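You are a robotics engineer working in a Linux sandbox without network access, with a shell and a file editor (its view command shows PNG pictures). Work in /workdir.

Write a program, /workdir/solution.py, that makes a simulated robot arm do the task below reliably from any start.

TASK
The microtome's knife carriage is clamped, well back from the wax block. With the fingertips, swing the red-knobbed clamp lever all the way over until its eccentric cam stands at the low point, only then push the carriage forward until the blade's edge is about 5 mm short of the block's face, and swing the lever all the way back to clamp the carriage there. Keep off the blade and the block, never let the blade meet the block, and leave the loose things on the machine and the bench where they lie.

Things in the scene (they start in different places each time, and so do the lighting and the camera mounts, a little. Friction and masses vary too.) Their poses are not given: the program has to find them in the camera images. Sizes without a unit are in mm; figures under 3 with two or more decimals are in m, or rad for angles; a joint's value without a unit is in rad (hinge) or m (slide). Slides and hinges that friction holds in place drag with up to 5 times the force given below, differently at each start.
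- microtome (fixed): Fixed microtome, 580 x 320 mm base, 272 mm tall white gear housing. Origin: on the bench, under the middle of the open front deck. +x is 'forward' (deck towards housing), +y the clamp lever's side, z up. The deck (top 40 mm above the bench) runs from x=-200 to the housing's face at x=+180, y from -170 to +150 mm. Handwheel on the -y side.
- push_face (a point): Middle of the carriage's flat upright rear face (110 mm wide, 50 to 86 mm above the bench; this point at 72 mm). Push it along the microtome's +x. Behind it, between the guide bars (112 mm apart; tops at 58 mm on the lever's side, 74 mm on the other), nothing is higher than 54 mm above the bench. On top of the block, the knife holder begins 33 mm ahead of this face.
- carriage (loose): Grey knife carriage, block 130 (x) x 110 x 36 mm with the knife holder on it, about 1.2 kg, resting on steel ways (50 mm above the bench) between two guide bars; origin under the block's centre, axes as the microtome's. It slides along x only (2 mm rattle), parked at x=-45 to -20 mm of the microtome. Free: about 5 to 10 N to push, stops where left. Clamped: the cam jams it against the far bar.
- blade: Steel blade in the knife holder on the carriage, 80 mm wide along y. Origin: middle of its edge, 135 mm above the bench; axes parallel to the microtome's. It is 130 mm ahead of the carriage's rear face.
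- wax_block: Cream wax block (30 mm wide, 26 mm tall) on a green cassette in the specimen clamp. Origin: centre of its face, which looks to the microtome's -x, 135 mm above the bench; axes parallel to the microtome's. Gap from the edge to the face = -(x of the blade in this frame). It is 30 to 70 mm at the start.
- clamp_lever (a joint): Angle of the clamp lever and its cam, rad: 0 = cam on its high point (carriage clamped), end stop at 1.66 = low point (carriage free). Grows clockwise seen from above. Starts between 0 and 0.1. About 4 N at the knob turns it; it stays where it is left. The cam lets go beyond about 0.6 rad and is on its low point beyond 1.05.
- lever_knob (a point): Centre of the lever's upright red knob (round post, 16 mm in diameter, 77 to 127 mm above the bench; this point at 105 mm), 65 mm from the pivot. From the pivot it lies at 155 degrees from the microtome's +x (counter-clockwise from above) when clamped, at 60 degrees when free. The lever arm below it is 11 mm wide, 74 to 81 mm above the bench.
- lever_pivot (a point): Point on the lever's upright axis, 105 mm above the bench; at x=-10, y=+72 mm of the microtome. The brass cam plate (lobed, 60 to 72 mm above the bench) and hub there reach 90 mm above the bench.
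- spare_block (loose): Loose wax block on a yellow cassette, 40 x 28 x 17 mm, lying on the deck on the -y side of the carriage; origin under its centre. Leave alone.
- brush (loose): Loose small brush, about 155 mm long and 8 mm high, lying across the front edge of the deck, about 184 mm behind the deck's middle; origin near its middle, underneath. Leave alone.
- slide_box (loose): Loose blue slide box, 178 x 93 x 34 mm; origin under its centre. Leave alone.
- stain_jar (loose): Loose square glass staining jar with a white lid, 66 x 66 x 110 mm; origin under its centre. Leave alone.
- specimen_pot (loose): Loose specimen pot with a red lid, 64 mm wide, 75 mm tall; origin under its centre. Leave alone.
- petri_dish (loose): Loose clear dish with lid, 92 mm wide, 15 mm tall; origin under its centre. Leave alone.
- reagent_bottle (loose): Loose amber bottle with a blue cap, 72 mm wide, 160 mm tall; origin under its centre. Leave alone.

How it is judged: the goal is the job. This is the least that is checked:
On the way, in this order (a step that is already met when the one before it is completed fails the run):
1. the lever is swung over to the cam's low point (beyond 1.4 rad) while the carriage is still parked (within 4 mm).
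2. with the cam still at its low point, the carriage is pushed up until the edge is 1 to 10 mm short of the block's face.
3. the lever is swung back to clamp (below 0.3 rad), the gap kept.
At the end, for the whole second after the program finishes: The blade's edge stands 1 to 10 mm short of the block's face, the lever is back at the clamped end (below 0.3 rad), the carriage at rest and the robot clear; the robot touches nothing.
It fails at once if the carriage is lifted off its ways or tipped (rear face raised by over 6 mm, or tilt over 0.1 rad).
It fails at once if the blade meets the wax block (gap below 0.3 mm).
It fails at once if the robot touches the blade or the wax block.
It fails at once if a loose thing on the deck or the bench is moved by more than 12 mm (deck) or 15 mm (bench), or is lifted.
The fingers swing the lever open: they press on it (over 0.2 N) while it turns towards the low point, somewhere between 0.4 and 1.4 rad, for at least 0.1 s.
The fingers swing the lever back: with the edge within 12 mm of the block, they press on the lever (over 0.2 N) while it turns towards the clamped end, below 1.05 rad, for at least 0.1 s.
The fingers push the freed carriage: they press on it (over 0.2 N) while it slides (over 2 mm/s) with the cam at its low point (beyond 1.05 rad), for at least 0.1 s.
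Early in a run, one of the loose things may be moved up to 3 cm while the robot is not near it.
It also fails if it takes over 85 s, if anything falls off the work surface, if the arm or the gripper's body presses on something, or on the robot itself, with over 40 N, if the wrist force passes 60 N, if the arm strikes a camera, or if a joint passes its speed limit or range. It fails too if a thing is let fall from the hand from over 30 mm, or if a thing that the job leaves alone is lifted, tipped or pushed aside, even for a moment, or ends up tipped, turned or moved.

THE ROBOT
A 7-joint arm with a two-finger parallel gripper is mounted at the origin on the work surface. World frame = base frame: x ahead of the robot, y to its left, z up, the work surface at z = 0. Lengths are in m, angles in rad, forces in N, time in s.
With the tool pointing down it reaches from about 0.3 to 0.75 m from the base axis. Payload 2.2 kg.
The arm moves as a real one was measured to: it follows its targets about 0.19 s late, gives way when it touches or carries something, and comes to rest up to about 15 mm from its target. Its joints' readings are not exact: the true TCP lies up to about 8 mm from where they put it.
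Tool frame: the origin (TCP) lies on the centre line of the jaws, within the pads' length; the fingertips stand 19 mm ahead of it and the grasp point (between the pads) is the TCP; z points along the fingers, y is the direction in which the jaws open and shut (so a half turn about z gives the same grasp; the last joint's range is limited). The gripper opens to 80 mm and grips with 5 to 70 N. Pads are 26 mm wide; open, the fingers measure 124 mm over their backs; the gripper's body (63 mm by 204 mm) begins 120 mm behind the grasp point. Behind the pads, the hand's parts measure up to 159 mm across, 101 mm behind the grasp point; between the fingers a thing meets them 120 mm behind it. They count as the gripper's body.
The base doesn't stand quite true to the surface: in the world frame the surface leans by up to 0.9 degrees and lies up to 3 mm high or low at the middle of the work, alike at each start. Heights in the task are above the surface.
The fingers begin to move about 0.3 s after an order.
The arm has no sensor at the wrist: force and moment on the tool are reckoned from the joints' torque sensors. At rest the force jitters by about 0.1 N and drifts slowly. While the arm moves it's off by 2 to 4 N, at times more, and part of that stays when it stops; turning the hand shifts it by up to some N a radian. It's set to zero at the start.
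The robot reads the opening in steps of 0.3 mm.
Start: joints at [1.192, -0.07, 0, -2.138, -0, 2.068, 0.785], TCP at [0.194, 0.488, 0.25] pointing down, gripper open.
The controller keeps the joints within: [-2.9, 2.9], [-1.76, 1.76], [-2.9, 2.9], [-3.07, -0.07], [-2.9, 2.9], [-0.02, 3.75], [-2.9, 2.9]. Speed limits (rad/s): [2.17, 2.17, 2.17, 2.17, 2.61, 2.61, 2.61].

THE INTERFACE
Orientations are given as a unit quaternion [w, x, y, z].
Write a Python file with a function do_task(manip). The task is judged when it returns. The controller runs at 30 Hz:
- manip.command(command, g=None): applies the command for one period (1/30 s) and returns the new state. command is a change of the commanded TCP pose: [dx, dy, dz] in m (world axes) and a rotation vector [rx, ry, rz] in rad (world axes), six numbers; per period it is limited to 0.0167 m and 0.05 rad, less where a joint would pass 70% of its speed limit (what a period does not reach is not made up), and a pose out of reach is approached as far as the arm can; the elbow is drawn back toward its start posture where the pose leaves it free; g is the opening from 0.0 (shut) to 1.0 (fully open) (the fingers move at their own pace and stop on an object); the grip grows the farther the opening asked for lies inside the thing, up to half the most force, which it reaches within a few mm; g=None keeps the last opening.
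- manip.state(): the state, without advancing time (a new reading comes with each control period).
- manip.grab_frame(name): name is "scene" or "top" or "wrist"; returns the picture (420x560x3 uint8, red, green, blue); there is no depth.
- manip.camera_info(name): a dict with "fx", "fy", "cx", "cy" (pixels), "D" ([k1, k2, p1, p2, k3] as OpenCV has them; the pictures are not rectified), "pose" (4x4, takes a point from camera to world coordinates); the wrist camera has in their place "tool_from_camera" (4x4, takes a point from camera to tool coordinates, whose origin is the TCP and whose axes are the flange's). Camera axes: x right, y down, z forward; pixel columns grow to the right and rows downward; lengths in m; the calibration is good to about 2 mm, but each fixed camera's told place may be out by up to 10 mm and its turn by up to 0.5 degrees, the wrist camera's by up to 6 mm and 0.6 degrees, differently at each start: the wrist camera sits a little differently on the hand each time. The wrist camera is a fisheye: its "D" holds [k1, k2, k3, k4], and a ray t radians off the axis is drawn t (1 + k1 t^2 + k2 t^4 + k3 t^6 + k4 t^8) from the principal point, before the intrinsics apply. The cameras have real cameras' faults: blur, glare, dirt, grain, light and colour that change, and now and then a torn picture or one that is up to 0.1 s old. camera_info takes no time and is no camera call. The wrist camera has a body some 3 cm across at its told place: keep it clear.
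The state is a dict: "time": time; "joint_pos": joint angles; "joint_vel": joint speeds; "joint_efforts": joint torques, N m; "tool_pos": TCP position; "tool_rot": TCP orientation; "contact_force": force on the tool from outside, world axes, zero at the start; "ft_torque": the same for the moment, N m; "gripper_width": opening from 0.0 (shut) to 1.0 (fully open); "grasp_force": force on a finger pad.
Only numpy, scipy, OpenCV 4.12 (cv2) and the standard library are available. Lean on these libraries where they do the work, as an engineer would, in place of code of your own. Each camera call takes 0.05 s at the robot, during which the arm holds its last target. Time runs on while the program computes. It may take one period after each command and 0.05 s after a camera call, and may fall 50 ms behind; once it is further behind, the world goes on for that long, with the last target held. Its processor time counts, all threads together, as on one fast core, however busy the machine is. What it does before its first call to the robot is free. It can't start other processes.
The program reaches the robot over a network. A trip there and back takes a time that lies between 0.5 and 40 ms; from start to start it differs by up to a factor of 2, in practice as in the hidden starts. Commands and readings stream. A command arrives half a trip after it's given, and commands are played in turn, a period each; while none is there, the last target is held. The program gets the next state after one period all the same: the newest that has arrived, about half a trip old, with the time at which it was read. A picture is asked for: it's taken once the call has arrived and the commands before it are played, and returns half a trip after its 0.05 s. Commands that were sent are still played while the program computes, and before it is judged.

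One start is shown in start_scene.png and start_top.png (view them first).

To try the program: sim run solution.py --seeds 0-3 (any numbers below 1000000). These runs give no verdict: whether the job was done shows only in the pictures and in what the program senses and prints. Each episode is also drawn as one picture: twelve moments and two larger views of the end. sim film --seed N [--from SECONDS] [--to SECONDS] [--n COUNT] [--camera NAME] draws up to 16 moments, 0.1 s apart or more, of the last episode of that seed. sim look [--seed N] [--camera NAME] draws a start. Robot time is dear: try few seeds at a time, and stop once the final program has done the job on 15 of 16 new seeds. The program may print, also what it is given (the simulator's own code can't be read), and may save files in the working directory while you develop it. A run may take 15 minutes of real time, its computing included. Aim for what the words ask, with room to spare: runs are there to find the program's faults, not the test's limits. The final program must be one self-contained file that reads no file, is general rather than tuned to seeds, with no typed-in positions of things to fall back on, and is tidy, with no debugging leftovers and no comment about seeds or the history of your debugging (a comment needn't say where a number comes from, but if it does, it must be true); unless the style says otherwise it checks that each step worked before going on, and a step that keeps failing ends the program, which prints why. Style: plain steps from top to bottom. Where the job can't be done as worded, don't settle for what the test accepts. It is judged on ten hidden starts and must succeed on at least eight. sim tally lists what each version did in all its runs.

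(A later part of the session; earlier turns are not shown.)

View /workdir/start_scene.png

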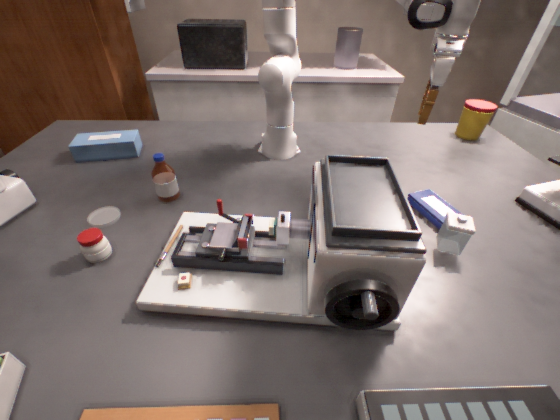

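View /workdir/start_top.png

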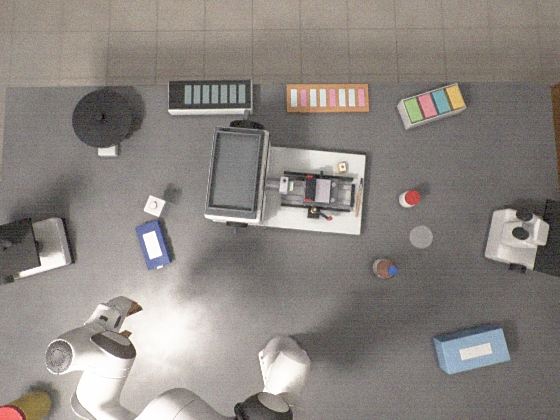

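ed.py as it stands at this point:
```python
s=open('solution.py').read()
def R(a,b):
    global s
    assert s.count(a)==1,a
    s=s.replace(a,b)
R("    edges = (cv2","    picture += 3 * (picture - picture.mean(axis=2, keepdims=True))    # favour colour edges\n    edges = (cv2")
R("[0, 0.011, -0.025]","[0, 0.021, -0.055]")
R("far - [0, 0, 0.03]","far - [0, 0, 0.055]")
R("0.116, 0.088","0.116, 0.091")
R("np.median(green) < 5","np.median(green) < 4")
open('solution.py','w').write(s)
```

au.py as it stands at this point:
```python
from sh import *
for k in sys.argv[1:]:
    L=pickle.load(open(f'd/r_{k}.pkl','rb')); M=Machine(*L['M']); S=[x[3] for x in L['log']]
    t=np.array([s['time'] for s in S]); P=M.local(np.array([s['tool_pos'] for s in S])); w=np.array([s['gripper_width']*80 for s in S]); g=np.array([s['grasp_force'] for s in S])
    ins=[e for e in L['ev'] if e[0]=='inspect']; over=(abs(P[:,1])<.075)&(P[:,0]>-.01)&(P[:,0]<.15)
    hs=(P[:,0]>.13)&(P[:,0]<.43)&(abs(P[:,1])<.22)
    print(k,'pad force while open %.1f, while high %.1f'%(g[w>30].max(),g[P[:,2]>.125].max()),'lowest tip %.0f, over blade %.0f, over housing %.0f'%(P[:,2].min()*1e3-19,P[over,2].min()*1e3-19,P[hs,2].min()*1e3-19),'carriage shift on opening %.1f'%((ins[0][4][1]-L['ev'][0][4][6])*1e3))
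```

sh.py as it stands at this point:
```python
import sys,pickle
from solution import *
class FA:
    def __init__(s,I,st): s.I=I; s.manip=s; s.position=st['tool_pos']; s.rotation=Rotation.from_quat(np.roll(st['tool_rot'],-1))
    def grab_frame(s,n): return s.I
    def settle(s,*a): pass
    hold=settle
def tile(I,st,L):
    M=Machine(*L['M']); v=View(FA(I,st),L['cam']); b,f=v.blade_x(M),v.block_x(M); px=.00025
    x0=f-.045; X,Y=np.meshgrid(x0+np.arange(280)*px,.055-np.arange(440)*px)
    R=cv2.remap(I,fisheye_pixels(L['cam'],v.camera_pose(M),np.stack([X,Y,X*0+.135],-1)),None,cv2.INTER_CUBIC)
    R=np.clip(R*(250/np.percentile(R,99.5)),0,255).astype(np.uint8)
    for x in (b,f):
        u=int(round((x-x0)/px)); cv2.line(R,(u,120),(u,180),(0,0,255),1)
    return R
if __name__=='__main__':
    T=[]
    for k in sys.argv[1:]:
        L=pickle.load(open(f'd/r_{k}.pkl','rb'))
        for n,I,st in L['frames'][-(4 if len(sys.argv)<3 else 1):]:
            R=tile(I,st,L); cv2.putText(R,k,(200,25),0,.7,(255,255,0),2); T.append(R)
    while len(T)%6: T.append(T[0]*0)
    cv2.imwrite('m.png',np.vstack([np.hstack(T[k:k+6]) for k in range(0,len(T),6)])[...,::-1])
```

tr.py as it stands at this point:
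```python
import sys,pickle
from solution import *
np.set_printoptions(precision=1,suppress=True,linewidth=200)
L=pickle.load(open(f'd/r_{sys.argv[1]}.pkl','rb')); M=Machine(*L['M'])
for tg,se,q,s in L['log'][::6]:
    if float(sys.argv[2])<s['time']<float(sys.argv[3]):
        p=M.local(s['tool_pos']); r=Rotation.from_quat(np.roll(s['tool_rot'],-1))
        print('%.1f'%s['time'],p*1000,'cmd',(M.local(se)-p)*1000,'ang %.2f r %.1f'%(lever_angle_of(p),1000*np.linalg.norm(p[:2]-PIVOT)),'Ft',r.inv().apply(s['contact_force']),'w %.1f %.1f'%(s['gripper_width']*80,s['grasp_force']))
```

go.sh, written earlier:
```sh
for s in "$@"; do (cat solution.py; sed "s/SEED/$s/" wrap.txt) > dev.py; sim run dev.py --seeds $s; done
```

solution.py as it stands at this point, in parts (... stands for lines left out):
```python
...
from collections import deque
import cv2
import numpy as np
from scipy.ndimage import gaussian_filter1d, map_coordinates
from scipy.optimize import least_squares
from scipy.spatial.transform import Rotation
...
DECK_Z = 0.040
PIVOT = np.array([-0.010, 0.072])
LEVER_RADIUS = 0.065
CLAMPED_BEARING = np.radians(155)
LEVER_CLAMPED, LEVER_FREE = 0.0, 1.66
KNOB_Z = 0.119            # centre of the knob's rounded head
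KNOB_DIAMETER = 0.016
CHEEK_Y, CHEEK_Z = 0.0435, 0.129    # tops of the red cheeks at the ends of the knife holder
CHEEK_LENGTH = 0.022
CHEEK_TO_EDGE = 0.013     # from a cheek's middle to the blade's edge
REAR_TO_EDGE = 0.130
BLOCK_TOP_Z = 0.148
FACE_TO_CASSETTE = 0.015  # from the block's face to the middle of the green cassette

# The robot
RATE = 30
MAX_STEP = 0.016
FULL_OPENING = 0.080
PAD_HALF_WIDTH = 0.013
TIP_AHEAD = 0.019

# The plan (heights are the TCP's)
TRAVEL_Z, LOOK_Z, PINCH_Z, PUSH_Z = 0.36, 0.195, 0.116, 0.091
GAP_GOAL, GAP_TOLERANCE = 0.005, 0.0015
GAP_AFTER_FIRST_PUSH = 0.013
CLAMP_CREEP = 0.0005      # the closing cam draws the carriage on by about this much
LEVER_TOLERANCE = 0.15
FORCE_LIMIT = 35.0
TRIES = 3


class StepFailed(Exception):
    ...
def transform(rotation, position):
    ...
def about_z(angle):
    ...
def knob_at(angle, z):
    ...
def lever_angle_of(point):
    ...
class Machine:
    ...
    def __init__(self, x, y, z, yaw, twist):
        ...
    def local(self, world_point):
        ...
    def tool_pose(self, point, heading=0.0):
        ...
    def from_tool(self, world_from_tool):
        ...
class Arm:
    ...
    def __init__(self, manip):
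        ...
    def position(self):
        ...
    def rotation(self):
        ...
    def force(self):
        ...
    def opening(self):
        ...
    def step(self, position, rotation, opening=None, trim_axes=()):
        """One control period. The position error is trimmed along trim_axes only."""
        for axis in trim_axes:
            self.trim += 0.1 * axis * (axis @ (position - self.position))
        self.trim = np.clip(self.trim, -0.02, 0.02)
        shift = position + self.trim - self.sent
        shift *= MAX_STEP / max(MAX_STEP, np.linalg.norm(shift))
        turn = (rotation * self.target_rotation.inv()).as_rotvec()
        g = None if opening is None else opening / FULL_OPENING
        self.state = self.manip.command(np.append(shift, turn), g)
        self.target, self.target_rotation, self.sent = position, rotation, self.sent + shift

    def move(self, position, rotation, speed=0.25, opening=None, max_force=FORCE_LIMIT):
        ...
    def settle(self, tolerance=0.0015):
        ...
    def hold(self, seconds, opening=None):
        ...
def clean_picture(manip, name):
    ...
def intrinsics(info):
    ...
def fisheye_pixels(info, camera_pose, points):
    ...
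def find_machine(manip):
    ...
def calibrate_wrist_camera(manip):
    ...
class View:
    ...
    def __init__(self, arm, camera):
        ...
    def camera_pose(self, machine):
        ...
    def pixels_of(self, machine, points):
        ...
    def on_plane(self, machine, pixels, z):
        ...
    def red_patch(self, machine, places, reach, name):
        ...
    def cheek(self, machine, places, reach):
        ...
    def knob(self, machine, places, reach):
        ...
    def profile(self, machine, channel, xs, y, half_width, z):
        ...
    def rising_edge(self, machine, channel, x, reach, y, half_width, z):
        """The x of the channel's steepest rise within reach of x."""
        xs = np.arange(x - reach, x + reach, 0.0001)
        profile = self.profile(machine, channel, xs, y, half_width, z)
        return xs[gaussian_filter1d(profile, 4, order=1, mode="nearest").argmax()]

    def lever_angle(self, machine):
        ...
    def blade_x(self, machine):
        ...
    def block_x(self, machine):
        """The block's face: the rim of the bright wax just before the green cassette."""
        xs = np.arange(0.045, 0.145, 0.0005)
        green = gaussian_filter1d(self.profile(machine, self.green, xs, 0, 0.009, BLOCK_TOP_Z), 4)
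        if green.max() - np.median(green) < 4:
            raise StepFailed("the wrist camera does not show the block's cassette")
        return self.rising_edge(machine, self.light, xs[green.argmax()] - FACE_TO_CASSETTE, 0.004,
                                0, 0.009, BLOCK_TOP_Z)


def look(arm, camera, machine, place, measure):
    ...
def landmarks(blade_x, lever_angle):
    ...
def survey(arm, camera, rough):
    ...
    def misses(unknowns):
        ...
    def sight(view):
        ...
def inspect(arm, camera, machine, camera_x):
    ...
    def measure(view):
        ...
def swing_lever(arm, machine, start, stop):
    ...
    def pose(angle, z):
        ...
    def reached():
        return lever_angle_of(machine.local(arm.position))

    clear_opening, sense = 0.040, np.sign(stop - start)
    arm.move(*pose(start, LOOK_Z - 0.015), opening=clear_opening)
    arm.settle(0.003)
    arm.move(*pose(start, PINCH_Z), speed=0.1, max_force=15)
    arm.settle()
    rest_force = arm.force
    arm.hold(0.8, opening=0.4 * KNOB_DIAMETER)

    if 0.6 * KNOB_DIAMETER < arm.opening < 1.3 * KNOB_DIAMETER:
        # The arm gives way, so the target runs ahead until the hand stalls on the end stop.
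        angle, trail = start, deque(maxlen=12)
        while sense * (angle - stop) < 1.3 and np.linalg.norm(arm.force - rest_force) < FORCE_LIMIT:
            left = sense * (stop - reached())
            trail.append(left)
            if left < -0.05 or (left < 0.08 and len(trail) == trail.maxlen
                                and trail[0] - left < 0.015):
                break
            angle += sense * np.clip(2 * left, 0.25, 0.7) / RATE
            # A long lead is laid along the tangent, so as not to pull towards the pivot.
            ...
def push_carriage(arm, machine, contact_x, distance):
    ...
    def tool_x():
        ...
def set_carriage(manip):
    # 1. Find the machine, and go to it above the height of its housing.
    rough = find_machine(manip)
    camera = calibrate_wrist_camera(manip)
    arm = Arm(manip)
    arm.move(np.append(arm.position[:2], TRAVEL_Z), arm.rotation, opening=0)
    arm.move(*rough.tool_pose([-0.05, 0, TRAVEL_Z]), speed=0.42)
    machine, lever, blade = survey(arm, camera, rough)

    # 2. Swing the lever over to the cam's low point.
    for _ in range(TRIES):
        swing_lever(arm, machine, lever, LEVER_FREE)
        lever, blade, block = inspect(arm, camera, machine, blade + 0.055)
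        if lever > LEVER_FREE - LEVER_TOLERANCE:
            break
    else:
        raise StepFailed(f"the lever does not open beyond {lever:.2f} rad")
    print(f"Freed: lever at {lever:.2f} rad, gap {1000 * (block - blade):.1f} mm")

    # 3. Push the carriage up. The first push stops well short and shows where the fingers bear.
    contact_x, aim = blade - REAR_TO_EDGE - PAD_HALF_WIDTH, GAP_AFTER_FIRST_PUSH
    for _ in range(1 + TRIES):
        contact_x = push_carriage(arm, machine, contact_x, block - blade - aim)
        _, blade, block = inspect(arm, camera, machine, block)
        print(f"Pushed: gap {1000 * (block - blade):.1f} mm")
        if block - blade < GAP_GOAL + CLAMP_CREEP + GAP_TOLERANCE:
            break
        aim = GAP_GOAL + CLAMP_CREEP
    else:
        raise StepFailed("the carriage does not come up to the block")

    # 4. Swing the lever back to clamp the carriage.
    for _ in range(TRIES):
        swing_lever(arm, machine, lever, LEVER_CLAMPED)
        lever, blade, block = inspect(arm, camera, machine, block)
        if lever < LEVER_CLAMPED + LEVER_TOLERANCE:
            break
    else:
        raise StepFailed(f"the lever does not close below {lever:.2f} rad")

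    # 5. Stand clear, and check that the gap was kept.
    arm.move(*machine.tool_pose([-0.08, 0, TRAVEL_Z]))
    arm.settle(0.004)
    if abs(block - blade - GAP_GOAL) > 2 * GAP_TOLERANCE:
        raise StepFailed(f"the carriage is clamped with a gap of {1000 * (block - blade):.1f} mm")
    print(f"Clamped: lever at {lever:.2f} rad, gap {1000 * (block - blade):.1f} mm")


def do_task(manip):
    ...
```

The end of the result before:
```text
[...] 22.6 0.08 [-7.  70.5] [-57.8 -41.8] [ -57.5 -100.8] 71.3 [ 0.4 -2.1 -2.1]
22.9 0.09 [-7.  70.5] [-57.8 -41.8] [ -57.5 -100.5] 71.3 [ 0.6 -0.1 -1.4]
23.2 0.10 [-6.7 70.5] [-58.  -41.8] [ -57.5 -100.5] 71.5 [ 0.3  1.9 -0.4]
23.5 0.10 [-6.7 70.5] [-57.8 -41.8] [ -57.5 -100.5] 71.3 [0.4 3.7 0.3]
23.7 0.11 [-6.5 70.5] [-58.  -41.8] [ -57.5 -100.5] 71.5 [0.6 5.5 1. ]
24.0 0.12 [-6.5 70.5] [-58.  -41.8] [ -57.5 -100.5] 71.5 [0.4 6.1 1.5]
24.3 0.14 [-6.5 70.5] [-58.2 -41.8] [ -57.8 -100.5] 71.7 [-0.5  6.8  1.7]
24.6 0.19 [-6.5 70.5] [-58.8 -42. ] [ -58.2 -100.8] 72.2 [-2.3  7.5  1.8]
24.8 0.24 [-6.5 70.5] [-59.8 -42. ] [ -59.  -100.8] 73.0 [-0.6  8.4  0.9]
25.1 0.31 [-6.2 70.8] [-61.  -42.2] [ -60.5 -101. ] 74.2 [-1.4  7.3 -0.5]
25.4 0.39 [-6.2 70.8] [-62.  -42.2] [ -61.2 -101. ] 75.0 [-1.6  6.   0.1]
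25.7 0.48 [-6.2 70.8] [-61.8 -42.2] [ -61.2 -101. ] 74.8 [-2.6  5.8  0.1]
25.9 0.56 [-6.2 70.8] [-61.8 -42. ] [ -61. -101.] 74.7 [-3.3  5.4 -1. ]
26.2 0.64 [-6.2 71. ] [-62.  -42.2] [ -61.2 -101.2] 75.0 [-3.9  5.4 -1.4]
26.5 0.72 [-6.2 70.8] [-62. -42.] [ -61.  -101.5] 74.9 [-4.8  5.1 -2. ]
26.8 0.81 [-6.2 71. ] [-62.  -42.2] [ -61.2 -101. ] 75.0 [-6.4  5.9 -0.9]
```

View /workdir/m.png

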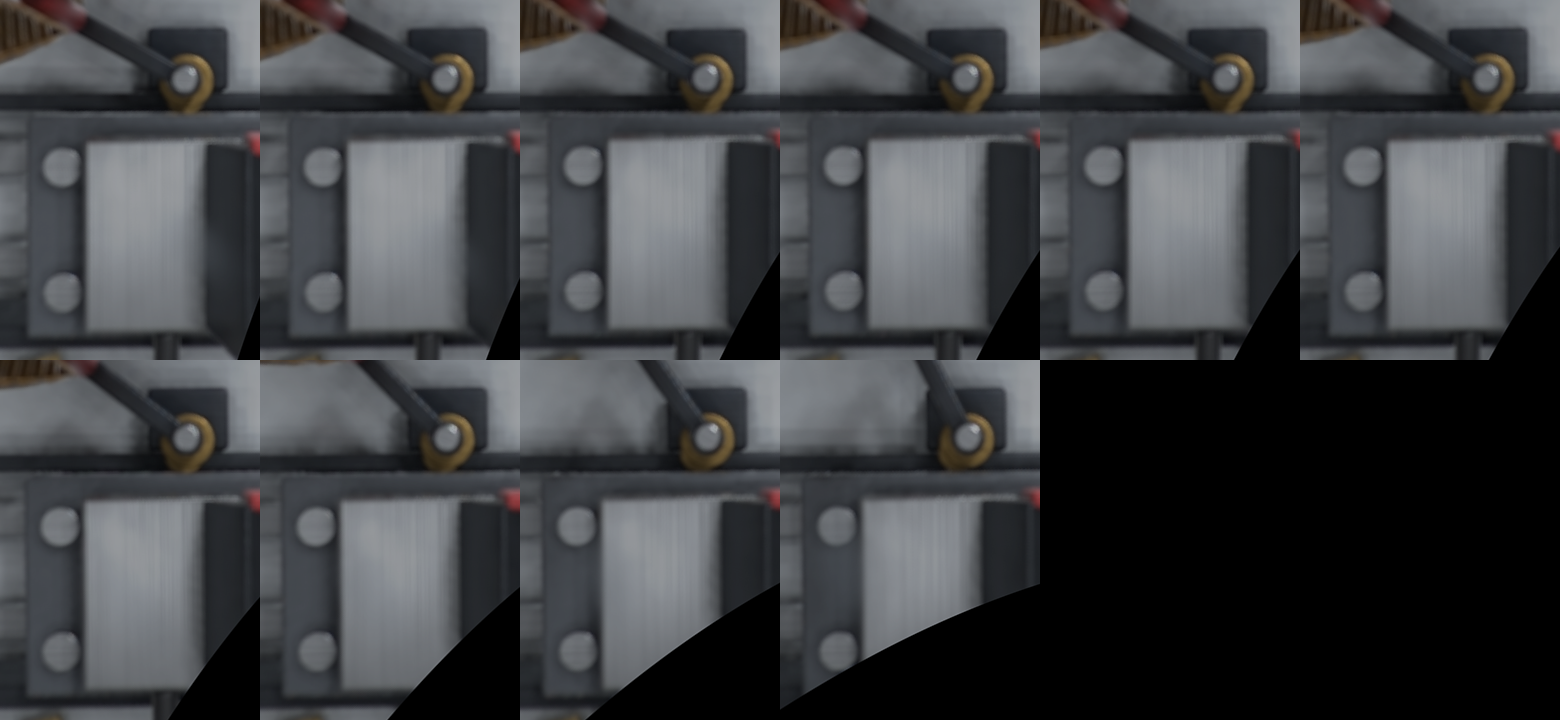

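```bash
cd /workdir; tail -n 6 p3.py > t3.txt; cat > ed.py <<'E'
s=open('solution.py').read()
def R(a,b):
    global s
    assert s.count(a)==1,a
    s=s.replace(a,b)
R("MAX_STEP = 0.016\n","MAX_STEP, MAX_TURN = 0.016, 0.045\n")
R('''        g = None if''','''        turn *= MAX_TURN / max(MAX_TURN, np.linalg.norm(turn))
        g = None if''')
R('''        self.target, self.target_rotation, self.sent = position, rotation, self.sent + shift
''','''        self.target, self.sent = position, self.sent + shift
        self.target_rotation = Rotation.from_rotvec(turn) * self.target_rotation
''')
R("KNOB_Z =","CAM_LETS_GO = 0.5\nKNOB_Z =")
R('''            angle += sense * np.clip(2 * left, 0.25, 0.7) / RATE
''','''            # Opened slowly, the cam drags the carriage along; opened briskly, it slips on it.
            brisk = sense > 0 and reached() < CAM_LETS_GO and angle < 1.25
            angle += sense * (3.0 if brisk else np.clip(2 * left, 0.25, 0.7)) / RATE
''')
R("FACE_TO_CASSETTE = 0.015 ","FACE_TO_CASSETTE = 0.016 ")
R("FACE_TO_CASSETTE, 0.004,","FACE_TO_CASSETTE, 0.001,")
R('''        xs = np.arange(x - reach, x + reach, 0.0001)
        profile = self.profile(machine, channel, xs, y, half_width, z)
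        return xs[gaussian_filter1d(profile, 4, order=1, mode="nearest").argmax()]''','''        xs = np.arange(x - reach - 0.002, x + reach + 0.002, 0.0001)
        slope = gaussian_filter1d(self.profile(machine, channel, xs, y, half_width, z), 4, order=1)
        return xs[np.where(abs(xs - x) <= reach, slope, -np.inf).argmax()]''')
open('solution.py','w').write(s)
E
python3 ed.py; cat solution.py t3.txt > p3.py; sim run p3.py --seeds 103; sim run p3.py --seeds 6; sed 's/(3.0 if brisk/(5.0 if brisk/' p3.py > p5.py; sim run p5.py --seeds 103
```

```text
seed 103: ran (32.06 s, 1.04 s of it while the program computed)
  peaks (forces smoothed over 0.04 s; joint_speed as a share of its limit): {'wrist_N': 12.5, 'joint_speed': 0.57}
  printed:
    [0.0627 0.0423 0.0846]
    [1.6678 0.0412 0.0843]
    Stopped: test over
seed 103 drawn, picture: /workdir/pics/film_29_103.png
1 run
seed 6: ran (31.19 s, 1.14 s of it while the program computed)
  peaks (forces smoothed over 0.04 s; joint_speed as a share of its limit): {'wrist_N': 14.2, 'joint_speed': 0.57}
  printed:
    [0.093  0.0416 0.0856]
    [1.6738 0.0398 0.0851]
    Stopped: test over
seed 6 drawn, picture: /workdir/pics/film_30_6.png
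1 run
seed 103: ran (31.62 s, 1.04 s of it while the program computed)
  peaks (forces smoothed over 0.04 s; joint_speed as a share of its limit): {'wrist_N': 13.55, 'joint_speed': 0.58}
  printed:
    [0.0627 0.0423 0.0846]
    [1.6661 0.0409 0.0844]
    Stopped: test over
seed 103 drawn, picture: /workdir/pics/film_31_103.png
1 run
```

```bash
cd /workdir; cat > ed.py <<'E'
s=open('solution.py').read()
def R(a,b):
    global s
    assert s.count(a)==1,a
    s=s.replace(a,b)
R("machine, lever, blade = survey","machine, lever, parked = survey")
R("blade + 0.055)","parked + TYPICAL_START_GAP)")
R("GAP_AFTER_FIRST_PUSH = 0.013\n","TYPICAL_START_GAP, GAP_AFTER_FIRST_PUSH = 0.055, 0.013\n")
R('''    print(f"Freed: lever at {lever:.2f} rad, gap {1000 * (block - blade):.1f} mm")''','''    print(f"Freed: lever at {lever:.2f} rad, gap {1000 * (block - blade):.1f} mm, "
          f"carriage shifted by {1000 * (blade - parked):.1f} mm")''')
open('solution.py','w').write(s)
E
python3 ed.py; sed -n '14,50p;385,520p' solution.py; bash go.sh 200 201 202 203 204 205 206 207 | grep -v -e '^1 run' -e drawn -e inspect -e swing -e push_c -e printed -e rough;  python3 au.py 20{0..7}; python3 sh.py 20{0..7}
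```

View /workdir/m.png

```text
from scipy.optimize import least_squares
from scipy.spatial.transform import Rotation

# The microtome
DECK_Z = 0.040
PIVOT = np.array([-0.010, 0.072])
LEVER_RADIUS = 0.065
CLAMPED_BEARING = np.radians(155)
LEVER_CLAMPED, LEVER_FREE = 0.0, 1.66
CAM_LETS_GO = 0.5
KNOB_Z = 0.119            # centre of the knob's rounded head
KNOB_DIAMETER = 0.016
CHEEK_Y, CHEEK_Z = 0.0435, 0.129    # tops of the red cheeks at the ends of the knife holder
CHEEK_LENGTH = 0.022
CHEEK_TO_EDGE = 0.013     # from a cheek's middle to the blade's edge
REAR_TO_EDGE = 0.130
BLOCK_TOP_Z = 0.148
FACE_TO_CASSETTE = 0.016  # from the block's face to the middle of the green cassette

# The robot
RATE = 30
MAX_STEP, MAX_TURN = 0.016, 0.045
FULL_OPENING = 0.080
PAD_HALF_WIDTH = 0.013
TIP_AHEAD = 0.019

# The plan (heights are the TCP's)
TRAVEL_Z, LOOK_Z, PINCH_Z, PUSH_Z = 0.36, 0.195, 0.116, 0.091
GAP_GOAL, GAP_TOLERANCE = 0.005, 0.0015
TYPICAL_START_GAP, GAP_AFTER_FIRST_PUSH = 0.055, 0.013
CLAMP_CREEP = 0.0005      # the closing cam draws the carriage on by about this much
LEVER_TOLERANCE = 0.15
FORCE_LIMIT = 35.0
TRIES = 3


class StepFailed(Exception):
    return look(arm, camera, machine, [tool_x, 0, LOOK_Z], measure)


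def swing_lever(arm, machine, start, stop):
    """Pinch the knob at the angle start, take it round to the end stop at stop, and let go."""
    def pose(angle, z):
        # The hand turns with the lever, so that a pad always pushes squarely along the arc.
        return machine.tool_pose(knob_at(angle, z), CLAMPED_BEARING - angle - np.pi)

    def reached():
        return lever_angle_of(machine.local(arm.position))

    clear_opening, sense = 0.040, np.sign(stop - start)
    arm.move(*pose(start, LOOK_Z - 0.015), opening=clear_opening)
    arm.settle(0.003)
    arm.move(*pose(start, PINCH_Z), speed=0.1, max_force=15)
    arm.settle()
    rest_force = arm.force
    arm.hold(0.8, opening=0.4 * KNOB_DIAMETER)

    if 0.6 * KNOB_DIAMETER < arm.opening < 1.3 * KNOB_DIAMETER:
        # The arm gives way, so the target runs ahead until the hand stalls on the end stop.
        angle, trail = start, deque(maxlen=12)
        while sense * (angle - stop) < 1.3 and np.linalg.norm(arm.force - rest_force) < FORCE_LIMIT:
            left = sense * (stop - reached())
            trail.append(left)
            if left < -0.05 or (left < 0.08 and len(trail) == trail.maxlen
                                and trail[0] - left < 0.015):
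                break
            # Opened slowly, the cam drags the carriage along; opened briskly, it slips on it.
            brisk = sense > 0 and reached() < CAM_LETS_GO and angle < 1.25
            angle += sense * (3.0 if brisk else np.clip(2 * left, 0.25, 0.7)) / RATE
            # A long lead is laid along the tangent, so as not to pull towards the pivot.
            lead = np.clip(angle - reached(), -0.15, 0.15)
            position, rotation = pose(reached() + lead, PINCH_Z)
            along = rotation.apply([0, -1, 0]) * LEVER_RADIUS * (angle - reached() - lead)
            arm.step(position + along, rotation)
        # Take the strain off before letting go.
        arm.move(arm.position, arm.rotation, speed=0.15, max_force=np.inf)

    arm.hold(0.7, opening=clear_opening)
    arm.move(*pose(reached(), LOOK_Z), speed=0.15)


def push_carriage(arm, machine, contact_x, distance):
    """Push the carriage on by distance; the fingers meet it with the TCP at contact_x.

    Returns the farthest x of the TCP, which is where the fingers will next meet the carriage.
    """
    def tool_x():
        return machine.local(arm.position)[0]

    x, goal = contact_x - 0.012, contact_x + distance
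    arm.move(*machine.tool_pose([x, 0, LOOK_Z - 0.015]), opening=0)
    arm.move(*machine.tool_pose([x, 0, PUSH_Z]), speed=0.12, max_force=15)
    arm.settle()
    rest_force, across = arm.force, machine.axes.apply([[0, 1, 0], [0, 0, 1]])
    jammed = False
    while tool_x() < goal - 0.0003 and not jammed:
        x += np.clip(1.3 * (goal - tool_x()), 0.003, 0.03) / RATE
        arm.step(*machine.tool_pose([x, 0, PUSH_Z]), trim_axes=across)
        jammed = x > goal + 0.04 or np.linalg.norm(arm.force - rest_force) > FORCE_LIMIT

    farthest = tool_x()
    for x in np.linspace(x, farthest - 0.015, RATE // 2)[1:]:
        arm.step(*machine.tool_pose([x, 0, PUSH_Z]), trim_axes=across)
        farthest = max(farthest, tool_x())
    arm.hold(0.2)
    arm.move(*machine.tool_pose([x, 0, LOOK_Z]), speed=0.2)
    if jammed:
        raise StepFailed("the carriage does not slide")
    return farthest


def set_carriage(manip):
    # 1. Find the machine, and go to it above the height of its housing.
    rough = find_machine(manip)
    camera = calibrate_wrist_camera(manip)
    arm = Arm(manip)
    arm.move(np.append(arm.position[:2], TRAVEL_Z), arm.rotation, opening=0)
    arm.move(*rough.tool_pose([-0.05, 0, TRAVEL_Z]), speed=0.42)
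    machine, lever, parked = survey(arm, camera, rough)

    # 2. Swing the lever over to the cam's low point.
    for _ in range(TRIES):
        swing_lever(arm, machine, lever, LEVER_FREE)
        lever, blade, block = inspect(arm, camera, machine, parked + TYPICAL_START_GAP)
        if lever > LEVER_FREE - LEVER_TOLERANCE:
            break
    else:
        raise StepFailed(f"the lever does not open beyond {lever:.2f} rad")
    print(f"Freed: lever at {lever:.2f} rad, gap {1000 * (block - blade):.1f} mm, "
          f"carriage shifted by {1000 * (blade - parked):.1f} mm")

    # 3. Push the carriage up. The first push stops well short and shows where the fingers bear.
    contact_x, aim = blade - REAR_TO_EDGE - PAD_HALF_WIDTH, GAP_AFTER_FIRST_PUSH
    for _ in range(1 + TRIES):
        contact_x = push_carriage(arm, machine, contact_x, block - blade - aim)
        _, blade, block = inspect(arm, camera, machine, block)
        print(f"Pushed: gap {1000 * (block - blade):.1f} mm")
        if block - blade < GAP_GOAL + CLAMP_CREEP + GAP_TOLERANCE:
            break
        aim = GAP_GOAL + CLAMP_CREEP
    else:
        raise StepFailed("the carriage does not come up to the block")

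    # 4. Swing the lever back to clamp the carriage.
    for _ in range(TRIES):
        swing_lever(arm, machine, lever, LEVER_CLAMPED)
        lever, blade, block = inspect(arm, camera, machine, block)
        if lever < LEVER_CLAMPED + LEVER_TOLERANCE:
            break
    else:
        raise StepFailed(f"the lever does not close below {lever:.2f} rad")

    # 5. Stand clear, and check that the gap was kept.
    arm.move(*machine.tool_pose([-0.08, 0, TRAVEL_Z]))
    arm.settle(0.004)
    if abs(block - blade - GAP_GOAL) > 2 * GAP_TOLERANCE:
        raise StepFailed(f"the carriage is clamped with a gap of {1000 * (block - blade):.1f} mm")
    print(f"Clamped: lever at {lever:.2f} rad, gap {1000 * (block - blade):.1f} mm")


def do_task(manip):
    try:
        set_carriage(manip)
    except StepFailed as failure:
        print(f"Stopped: {failure}")
seed 200: ran (65.07 s, 1.25 s of it while the program computed)
  peaks (forces smoothed over 0.04 s; joint_speed as a share of its limit): {'wrist_N': 17.31, 'joint_speed': 0.57}
      5.2-12.9 survey [] [0.6133, -0.1107, -0.003, 1.4561, 0.0495, 0.0083, 0.034]
    Freed: lever at 1.67 rad, gap 51.6 mm, carriage shifted by -0.8 mm
    Pushed: gap 17.3 mm
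    Pushed: gap 5.8 mm
    Clamped: lever at -0.00 rad, gap 4.6 mm
seed 201: ran (62.4 s, 1.21 s of it while the program computed)
  peaks (forces smoothed over 0.04 s; joint_speed as a share of its limit): {'wrist_N': 15.12, 'joint_speed': 0.57}
      5.2-12.8 survey [] [0.6346, -0.1287, -0.0011, 1.6107, 0.0362, 0.0907, 0.036]
    Freed: lever at 1.66 rad, gap 40.0 mm, carriage shifted by -0.7 mm
    Pushed: gap 16.2 mm
    Pushed: gap 5.6 mm
    Clamped: lever at -0.00 rad, gap 5.3 mm
seed 202: ran (64.29 s, 1.29 s of it while the program computed)
  peaks (forces smoothed over 0.04 s; joint_speed as a share of its limit): {'wrist_N': 15.35, 'joint_speed': 0.58}
      5.2-12.7 survey [] [0.5956, -0.1429, 0.0008, 1.643, 0.0425, 0.0217, 0.0279]
    Freed: lever at 1.65 rad, gap 50.0 mm, carriage shifted by -1.5 mm
    Pushed: gap 15.9 mm
    Pushed: gap 6.0 mm
    Clamped: lever at -0.01 rad, gap 5.5 mm
seed 203: ran (65.57 s, 1.22 s of it while the program computed)
  peaks (forces smoothed over 0.04 s; joint_speed as a share of its limit): {'wrist_N': 17.73, 'joint_speed': 0.56}
      5.2-12.6 survey [] [0.6201, -0.1577, -0.0019, 1.4751, 0.0407, 0.0687, 0.027]
    Freed: lever at 1.67 rad, gap 50.4 mm, carriage shifted by -1.3 mm
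    Pushed: gap 17.1 mm
    Pushed: gap 5.3 mm
    Clamped: lever at -0.02 rad, gap 5.0 mm
seed 204: ran (65.43 s, 1.21 s of it while the program computed)
  peaks (forces smoothed over 0.04 s; joint_speed as a share of its limit): {'wrist_N': 16.58, 'joint_speed': 0.57}
      5.0-12.5 survey [] [0.6065, -0.089, 0.0009, 1.4652, 0.0469, 0.1062, 0.0218]
    Freed: lever at 1.67 rad, gap 60.0 mm, carriage shifted by 0.1 mm
    Pushed: gap 16.1 mm
    Pushed: gap 5.1 mm
    Clamped: lever at 0.00 rad, gap 5.2 mm
seed 205: ran (64.13 s, 1.23 s of it while the program computed)
  peaks (forces smoothed over 0.04 s; joint_speed as a share of its limit): {'wrist_N': 12.42, 'joint_speed': 0.58}
      5.3-12.8 survey [] [0.6291, -0.1769, -0.0013, 1.4527, 0.0373, 0.0466, 0.0318]
    Freed: lever at 1.65 rad, gap 48.0 mm, carriage shifted by -2.0 mm
    Pushed: gap 16.5 mm
    Pushed: gap 5.5 mm
    Clamped: lever at -0.00 rad, gap 5.3 mm
seed 206: ran (64.78 s, 1.31 s of it while the program computed)
  peaks (forces smoothed over 0.04 s; joint_speed as a share of its limit): {'wrist_N': 11.55, 'joint_speed': 0.57}
      5.3-12.9 survey [] [0.6255, -0.1522, -0.0027, 1.5083, 0.0495, 0.071, 0.0426]
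    Freed: lever at 1.65 rad, gap 36.3 mm, carriage shifted by -0.8 mm
    Pushed: gap 16.6 mm
    Pushed: gap 5.5 mm
    Clamped: lever at -0.00 rad, gap 4.8 mm
seed 207: ran (62.55 s, 1.32 s of it while the program computed)
  peaks (forces smoothed over 0.04 s; joint_speed as a share of its limit): {'wrist_N': 19.14, 'joint_speed': 0.57}
      5.1-12.8 survey [] [0.5909, -0.1367, -0.0016, 1.6071, 0.0298, 0.0702, 0.0411]
    Freed: lever at 1.66 rad, gap 36.2 mm, carriage shifted by -0.6 mm
    Pushed: gap 16.6 mm
    Pushed: gap 5.1 mm
    Clamped: lever at -0.02 rad, gap 4.8 mm
200 pad force while open 0.0, while high 0.0 lowest tip 69, over blade 165, over housing 339 carriage shift on opening -0.8
201 pad force while open 0.0, while high 0.0 lowest tip 69, over blade 167, over housing 338 carriage shift on opening -0.7
202 pad force while open 0.0, while high 0.0 lowest tip 68, over blade 167, over housing 336 carriage shift on opening -1.5
203 pad force while open 0.0, while high 0.0 lowest tip 69, over blade 168, over housing 338 carriage shift on opening -1.3
204 pad force while open 0.0, while high 0.0 lowest tip 70, over blade 166, over housing 336 carriage shift on opening 0.1
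205 pad force while open 0.0, while high 0.0 lowest tip 69, over blade 168, over housing 339 carriage shift on opening -2.0
206 pad force while open 0.0, while high 0.0 lowest tip 69, over blade 167, over housing 339 carriage shift on opening -0.8
207 pad force while open 0.0, while high 0.0 lowest tip 67, over blade 168, over housing 338 carriage shift on opening -0.6
```

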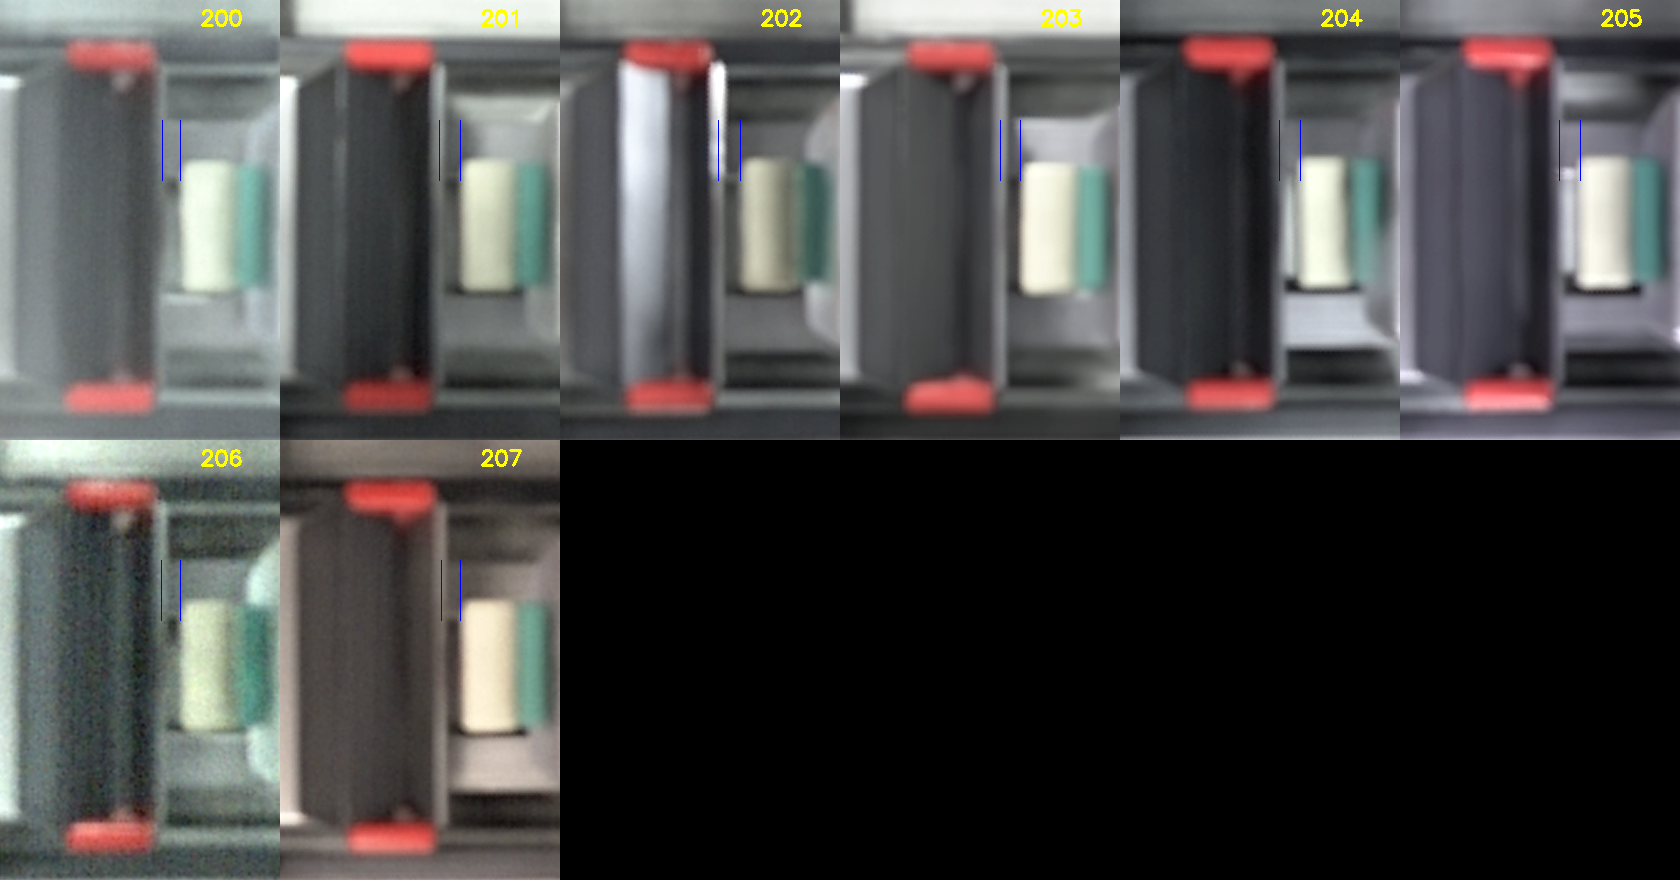

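```bash
cd /workdir; sim run solution.py --seeds 208-215 | tee last.txt | grep -v -e printed -e drawn; cp $(grep -o '/workdir/pics/film[^ ]*' last.txt | tail -1) m.png; python3 tr.py 207 17 21; sim tally | tail -5
```

View /workdir/m.png

```text
seed 208: ran (62.71 s, 1.12 s of it while the program computed)
  peaks (forces smoothed over 0.04 s; joint_speed as a share of its limit): {'wrist_N': 12.33, 'joint_speed': 0.59}
    Freed: lever at 1.68 rad, gap 46.9 mm, carriage shifted by -1.6 mm
    Pushed: gap 16.1 mm
    Pushed: gap 5.2 mm
    Clamped: lever at -0.00 rad, gap 5.3 mm
seed 209: ran (65.19 s, 1.15 s of it while the program computed)
  peaks (forces smoothed over 0.04 s; joint_speed as a share of its limit): {'wrist_N': 17.83, 'joint_speed': 0.57}
    Freed: lever at 1.66 rad, gap 64.1 mm, carriage shifted by -1.4 mm
    Pushed: gap 16.7 mm
    Pushed: gap 5.6 mm
    Clamped: lever at -0.00 rad, gap 5.0 mm
seed 210: ran (65.96 s, 1.12 s of it while the program computed)
  peaks (forces smoothed over 0.04 s; joint_speed as a share of its limit): {'wrist_N': 20.45, 'joint_speed': 0.55}
    Freed: lever at 1.66 rad, gap 60.6 mm, carriage shifted by -1.8 mm
    Pushed: gap 16.8 mm
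    Pushed: gap 4.8 mm
    Clamped: lever at -0.04 rad, gap 4.7 mm
seed 211: ran (66.35 s, 1.16 s of it while the program computed)
  peaks (forces smoothed over 0.04 s; joint_speed as a share of its limit): {'wrist_N': 17.46, 'joint_speed': 0.58}
    Freed: lever at 1.67 rad, gap 54.7 mm, carriage shifted by -0.8 mm
    Pushed: gap 15.1 mm
    Pushed: gap 6.4 mm
    Clamped: lever at 0.01 rad, gap 5.8 mm
seed 212: ran (64.45 s, 1.1 s of it while the program computed)
  peaks (forces smoothed over 0.04 s; joint_speed as a share of its limit): {'wrist_N': 13.72, 'joint_speed': 0.58}
    Freed: lever at 1.65 rad, gap 56.2 mm, carriage shifted by -2.1 mm
    Pushed: gap 17.0 mm
    Pushed: gap 5.7 mm
    Clamped: lever at -0.00 rad, gap 5.5 mm
seed 213: ran (64.76 s, 1.13 s of it while the program computed)
  peaks (forces smoothed over 0.04 s; joint_speed as a share of its limit): {'wrist_N': 12.26, 'joint_speed': 0.59}
    Freed: lever at 1.65 rad, gap 61.6 mm, carriage shifted by -1.2 mm
    Pushed: gap 16.8 mm
    Pushed: gap 5.0 mm
    Clamped: lever at -0.01 rad, gap 5.1 mm
seed 214: ran (65.48 s, 0.98 s of it while the program computed)
  peaks (forces smoothed over 0.04 s; joint_speed as a share of its limit): {'wrist_N': 18.06, 'joint_speed': 0.57}
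    Freed: lever at 1.65 rad, gap 50.0 mm, carriage shifted by -0.7 mm
    Pushed: gap 18.4 mm
    Pushed: gap 6.0 mm
    Clamped: lever at 0.00 rad, gap 5.7 mm
seed 215: ran (63.78 s, 1.2 s of it while the program computed)
  peaks (forces smoothed over 0.04 s; joint_speed as a share of its limit): {'wrist_N': 15.87, 'joint_speed': 0.56}
    Freed: lever at 1.64 rad, gap 52.8 mm, carriage shifted by -0.5 mm
    Pushed: gap 17.6 mm
    Pushed: gap 5.5 mm
    Clamped: lever at -0.02 rad, gap 5.5 mm
8 run
17.1 [-67.7 101.6 115.7] cmd [-4.8 -1.8  0.8] ang 0.04 r 64.8 Ft [-1.4 -0.   1.5] w 35.2 0.0
17.3 [-66.9 103.1 115.2] cmd [-5.6 -3.3  1.4] ang 0.06 r 64.8 Ft [-1.4 -8.2 -3.3] w 16.2 3.9
17.5 [-66.3 104.  115.1] cmd [-6.1 -4.3  1.5] ang 0.08 r 64.8 Ft [-1.6 -5.8 -1.5] w 12.9 34.9
17.7 [-66.  104.6 115. ] cmd [16.5 26.7  1.6] ang 0.09 r 64.8 Ft [-1.5  0.8 -0.4] w 12.9 35.0
17.9 [-62.9 108.4 114.9] cmd [39.5 52.   1.6] ang 0.17 r 64.2 Ft [-3.7 11.7  1.9] w 12.9 35.1
18.1 [-49.4 123.8 115. ] cmd [44.3 29.9  1.6] ang 0.48 r 65.1 Ft [-3.9 12.5  5.1] w 12.9 35.0
18.3 [-33.3 133.6 115.2] cmd [43.3  9.4  1.4] ang 0.77 r 65.9 Ft [-9.5 11.3  0.3] w 12.9 35.0
18.5 [-18.7 138.2 115.5] cmd [39.2 -3.1  1.1] ang 1.00 r 66.8 Ft [-11.9   8.5  -1.8] w 12.9 35.0
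18.7 [ -2.7 139.5 115.7] cmd [ 31.6 -13.6   0.8] ang 1.24 r 67.9 Ft [-11.6   7.6  -5. ] w 12.9 35.0
18.9 [ 13.  137.1 115.9] cmd [ 21.5 -20.1   0.7] ang 1.47 r 69.1 Ft [-9.8  7.1 -7.1] w 12.9 35.0
19.1 [ 25.9 132.3 116.2] cmd [  9.5 -20.8   0.4] ang 1.67 r 70.2 Ft [-7.5  7.3 -0.9] w 12.9 35.0
19.3 [ 31.1 129.1 116.2] cmd [  1.  -14.    0.4] ang 1.76 r 70.4 Ft [-5.5  8.5 -1.8] w 12.9 35.0
19.5 [ 30.9 129.2 116.1] cmd [-7.4 -2.5  0.6] ang 1.76 r 70.3 Ft [-6.1  5.1 -2.6] w 12.9 35.0
19.7 [ 30.4 129.6 116.1] cmd [-7.2 -2.6  0.7] ang 1.75 r 70.3 Ft [-6.5  0.7 -4. ] w 12.9 35.0
19.9 [ 30.3 129.6 116. ] cmd [-7.1 -2.6  0.7] ang 1.74 r 70.3 Ft [-3.9  1.6  0.3] w 15.2 1.5
20.1 [ 25.9 130.9 116. ] cmd [-2.6 -3.9  0.7] ang 1.68 r 69.0 Ft [-1.9  2.1  1.7] w 33.5 0.0
20.3 [ 24.5 131.3 116. ] cmd [-1.4 -4.3  2.1] ang 1.66 r 68.6 Ft [-2.6  1.6  1.4] w 39.8 0.0
20.5 [ 24.5 130.7 116.5] cmd [-2.8 -4.3 20. ] ang 1.67 r 68.0 Ft [-2.7  2.1  1.9] w 40.0 0.0
20.7 [ 21.6 125.9 125.8] cmd [-2.2 -0.5 40.5] ang 1.67 r 62.5 Ft [-1.4  1.9  3.2] w 40.0 0.0
20.9 [ 17.3 122.2 153.4] cmd [ 0.3  2.4 36.9] ang 1.63 r 57.1 Ft [-1.   2.5  1.3] w 40.0 0.0
version 32, dev.py: 1 runs, on seeds 204; peak wrist force 17 N, highest fall 0 mm, largest shift of a thing to be left alone 0 mm
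version 33, dev.py: 1 runs, on seeds 205; peak wrist force 12 N, highest fall 0 mm, largest shift of a thing to be left alone 0 mm
version 34, dev.py: 1 runs, on seeds 206; peak wrist force 12 N, highest fall 0 mm, largest shift of a thing to be left alone 0 mm
version 35, dev.py: 1 runs, on seeds 207; peak wrist force 19 N, highest fall 0 mm, largest shift of a thing to be left alone 0 mm
version 36, solution.py as it stands: 8 runs, on seeds 208-215; peak wrist force 20 N, highest fall 0 mm, largest shift of a thing to be left alone 0 mm
```

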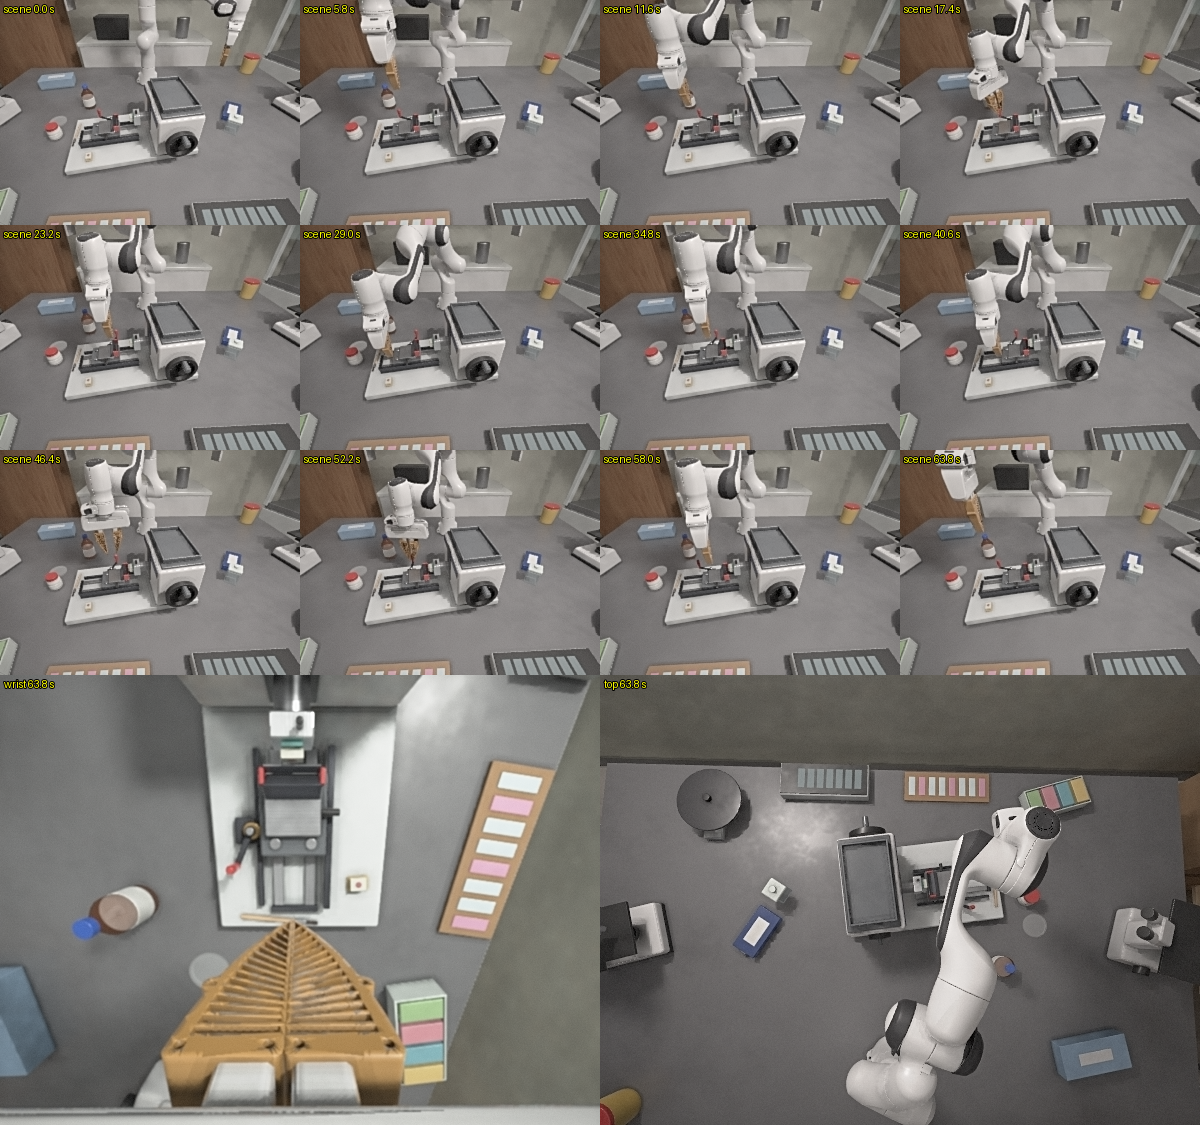

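```bash
cd /workdir; sim tally | grep -v 'fall 0 mm, largest shift of a thing to be left alone 0 mm'; sim tally | wc -l; grep -n -i -E 'seed|pickle|open\(|debug' solution.py; mkdir -p dev; for f in *.py *.txt *.sh m*.png d; do [ $f != solution.py ] && mv $f dev/; done; ls
```

```text
versions 1-24: 27 runs
13
dev
pics
solution.py
start_scene.png
start_top.png
```

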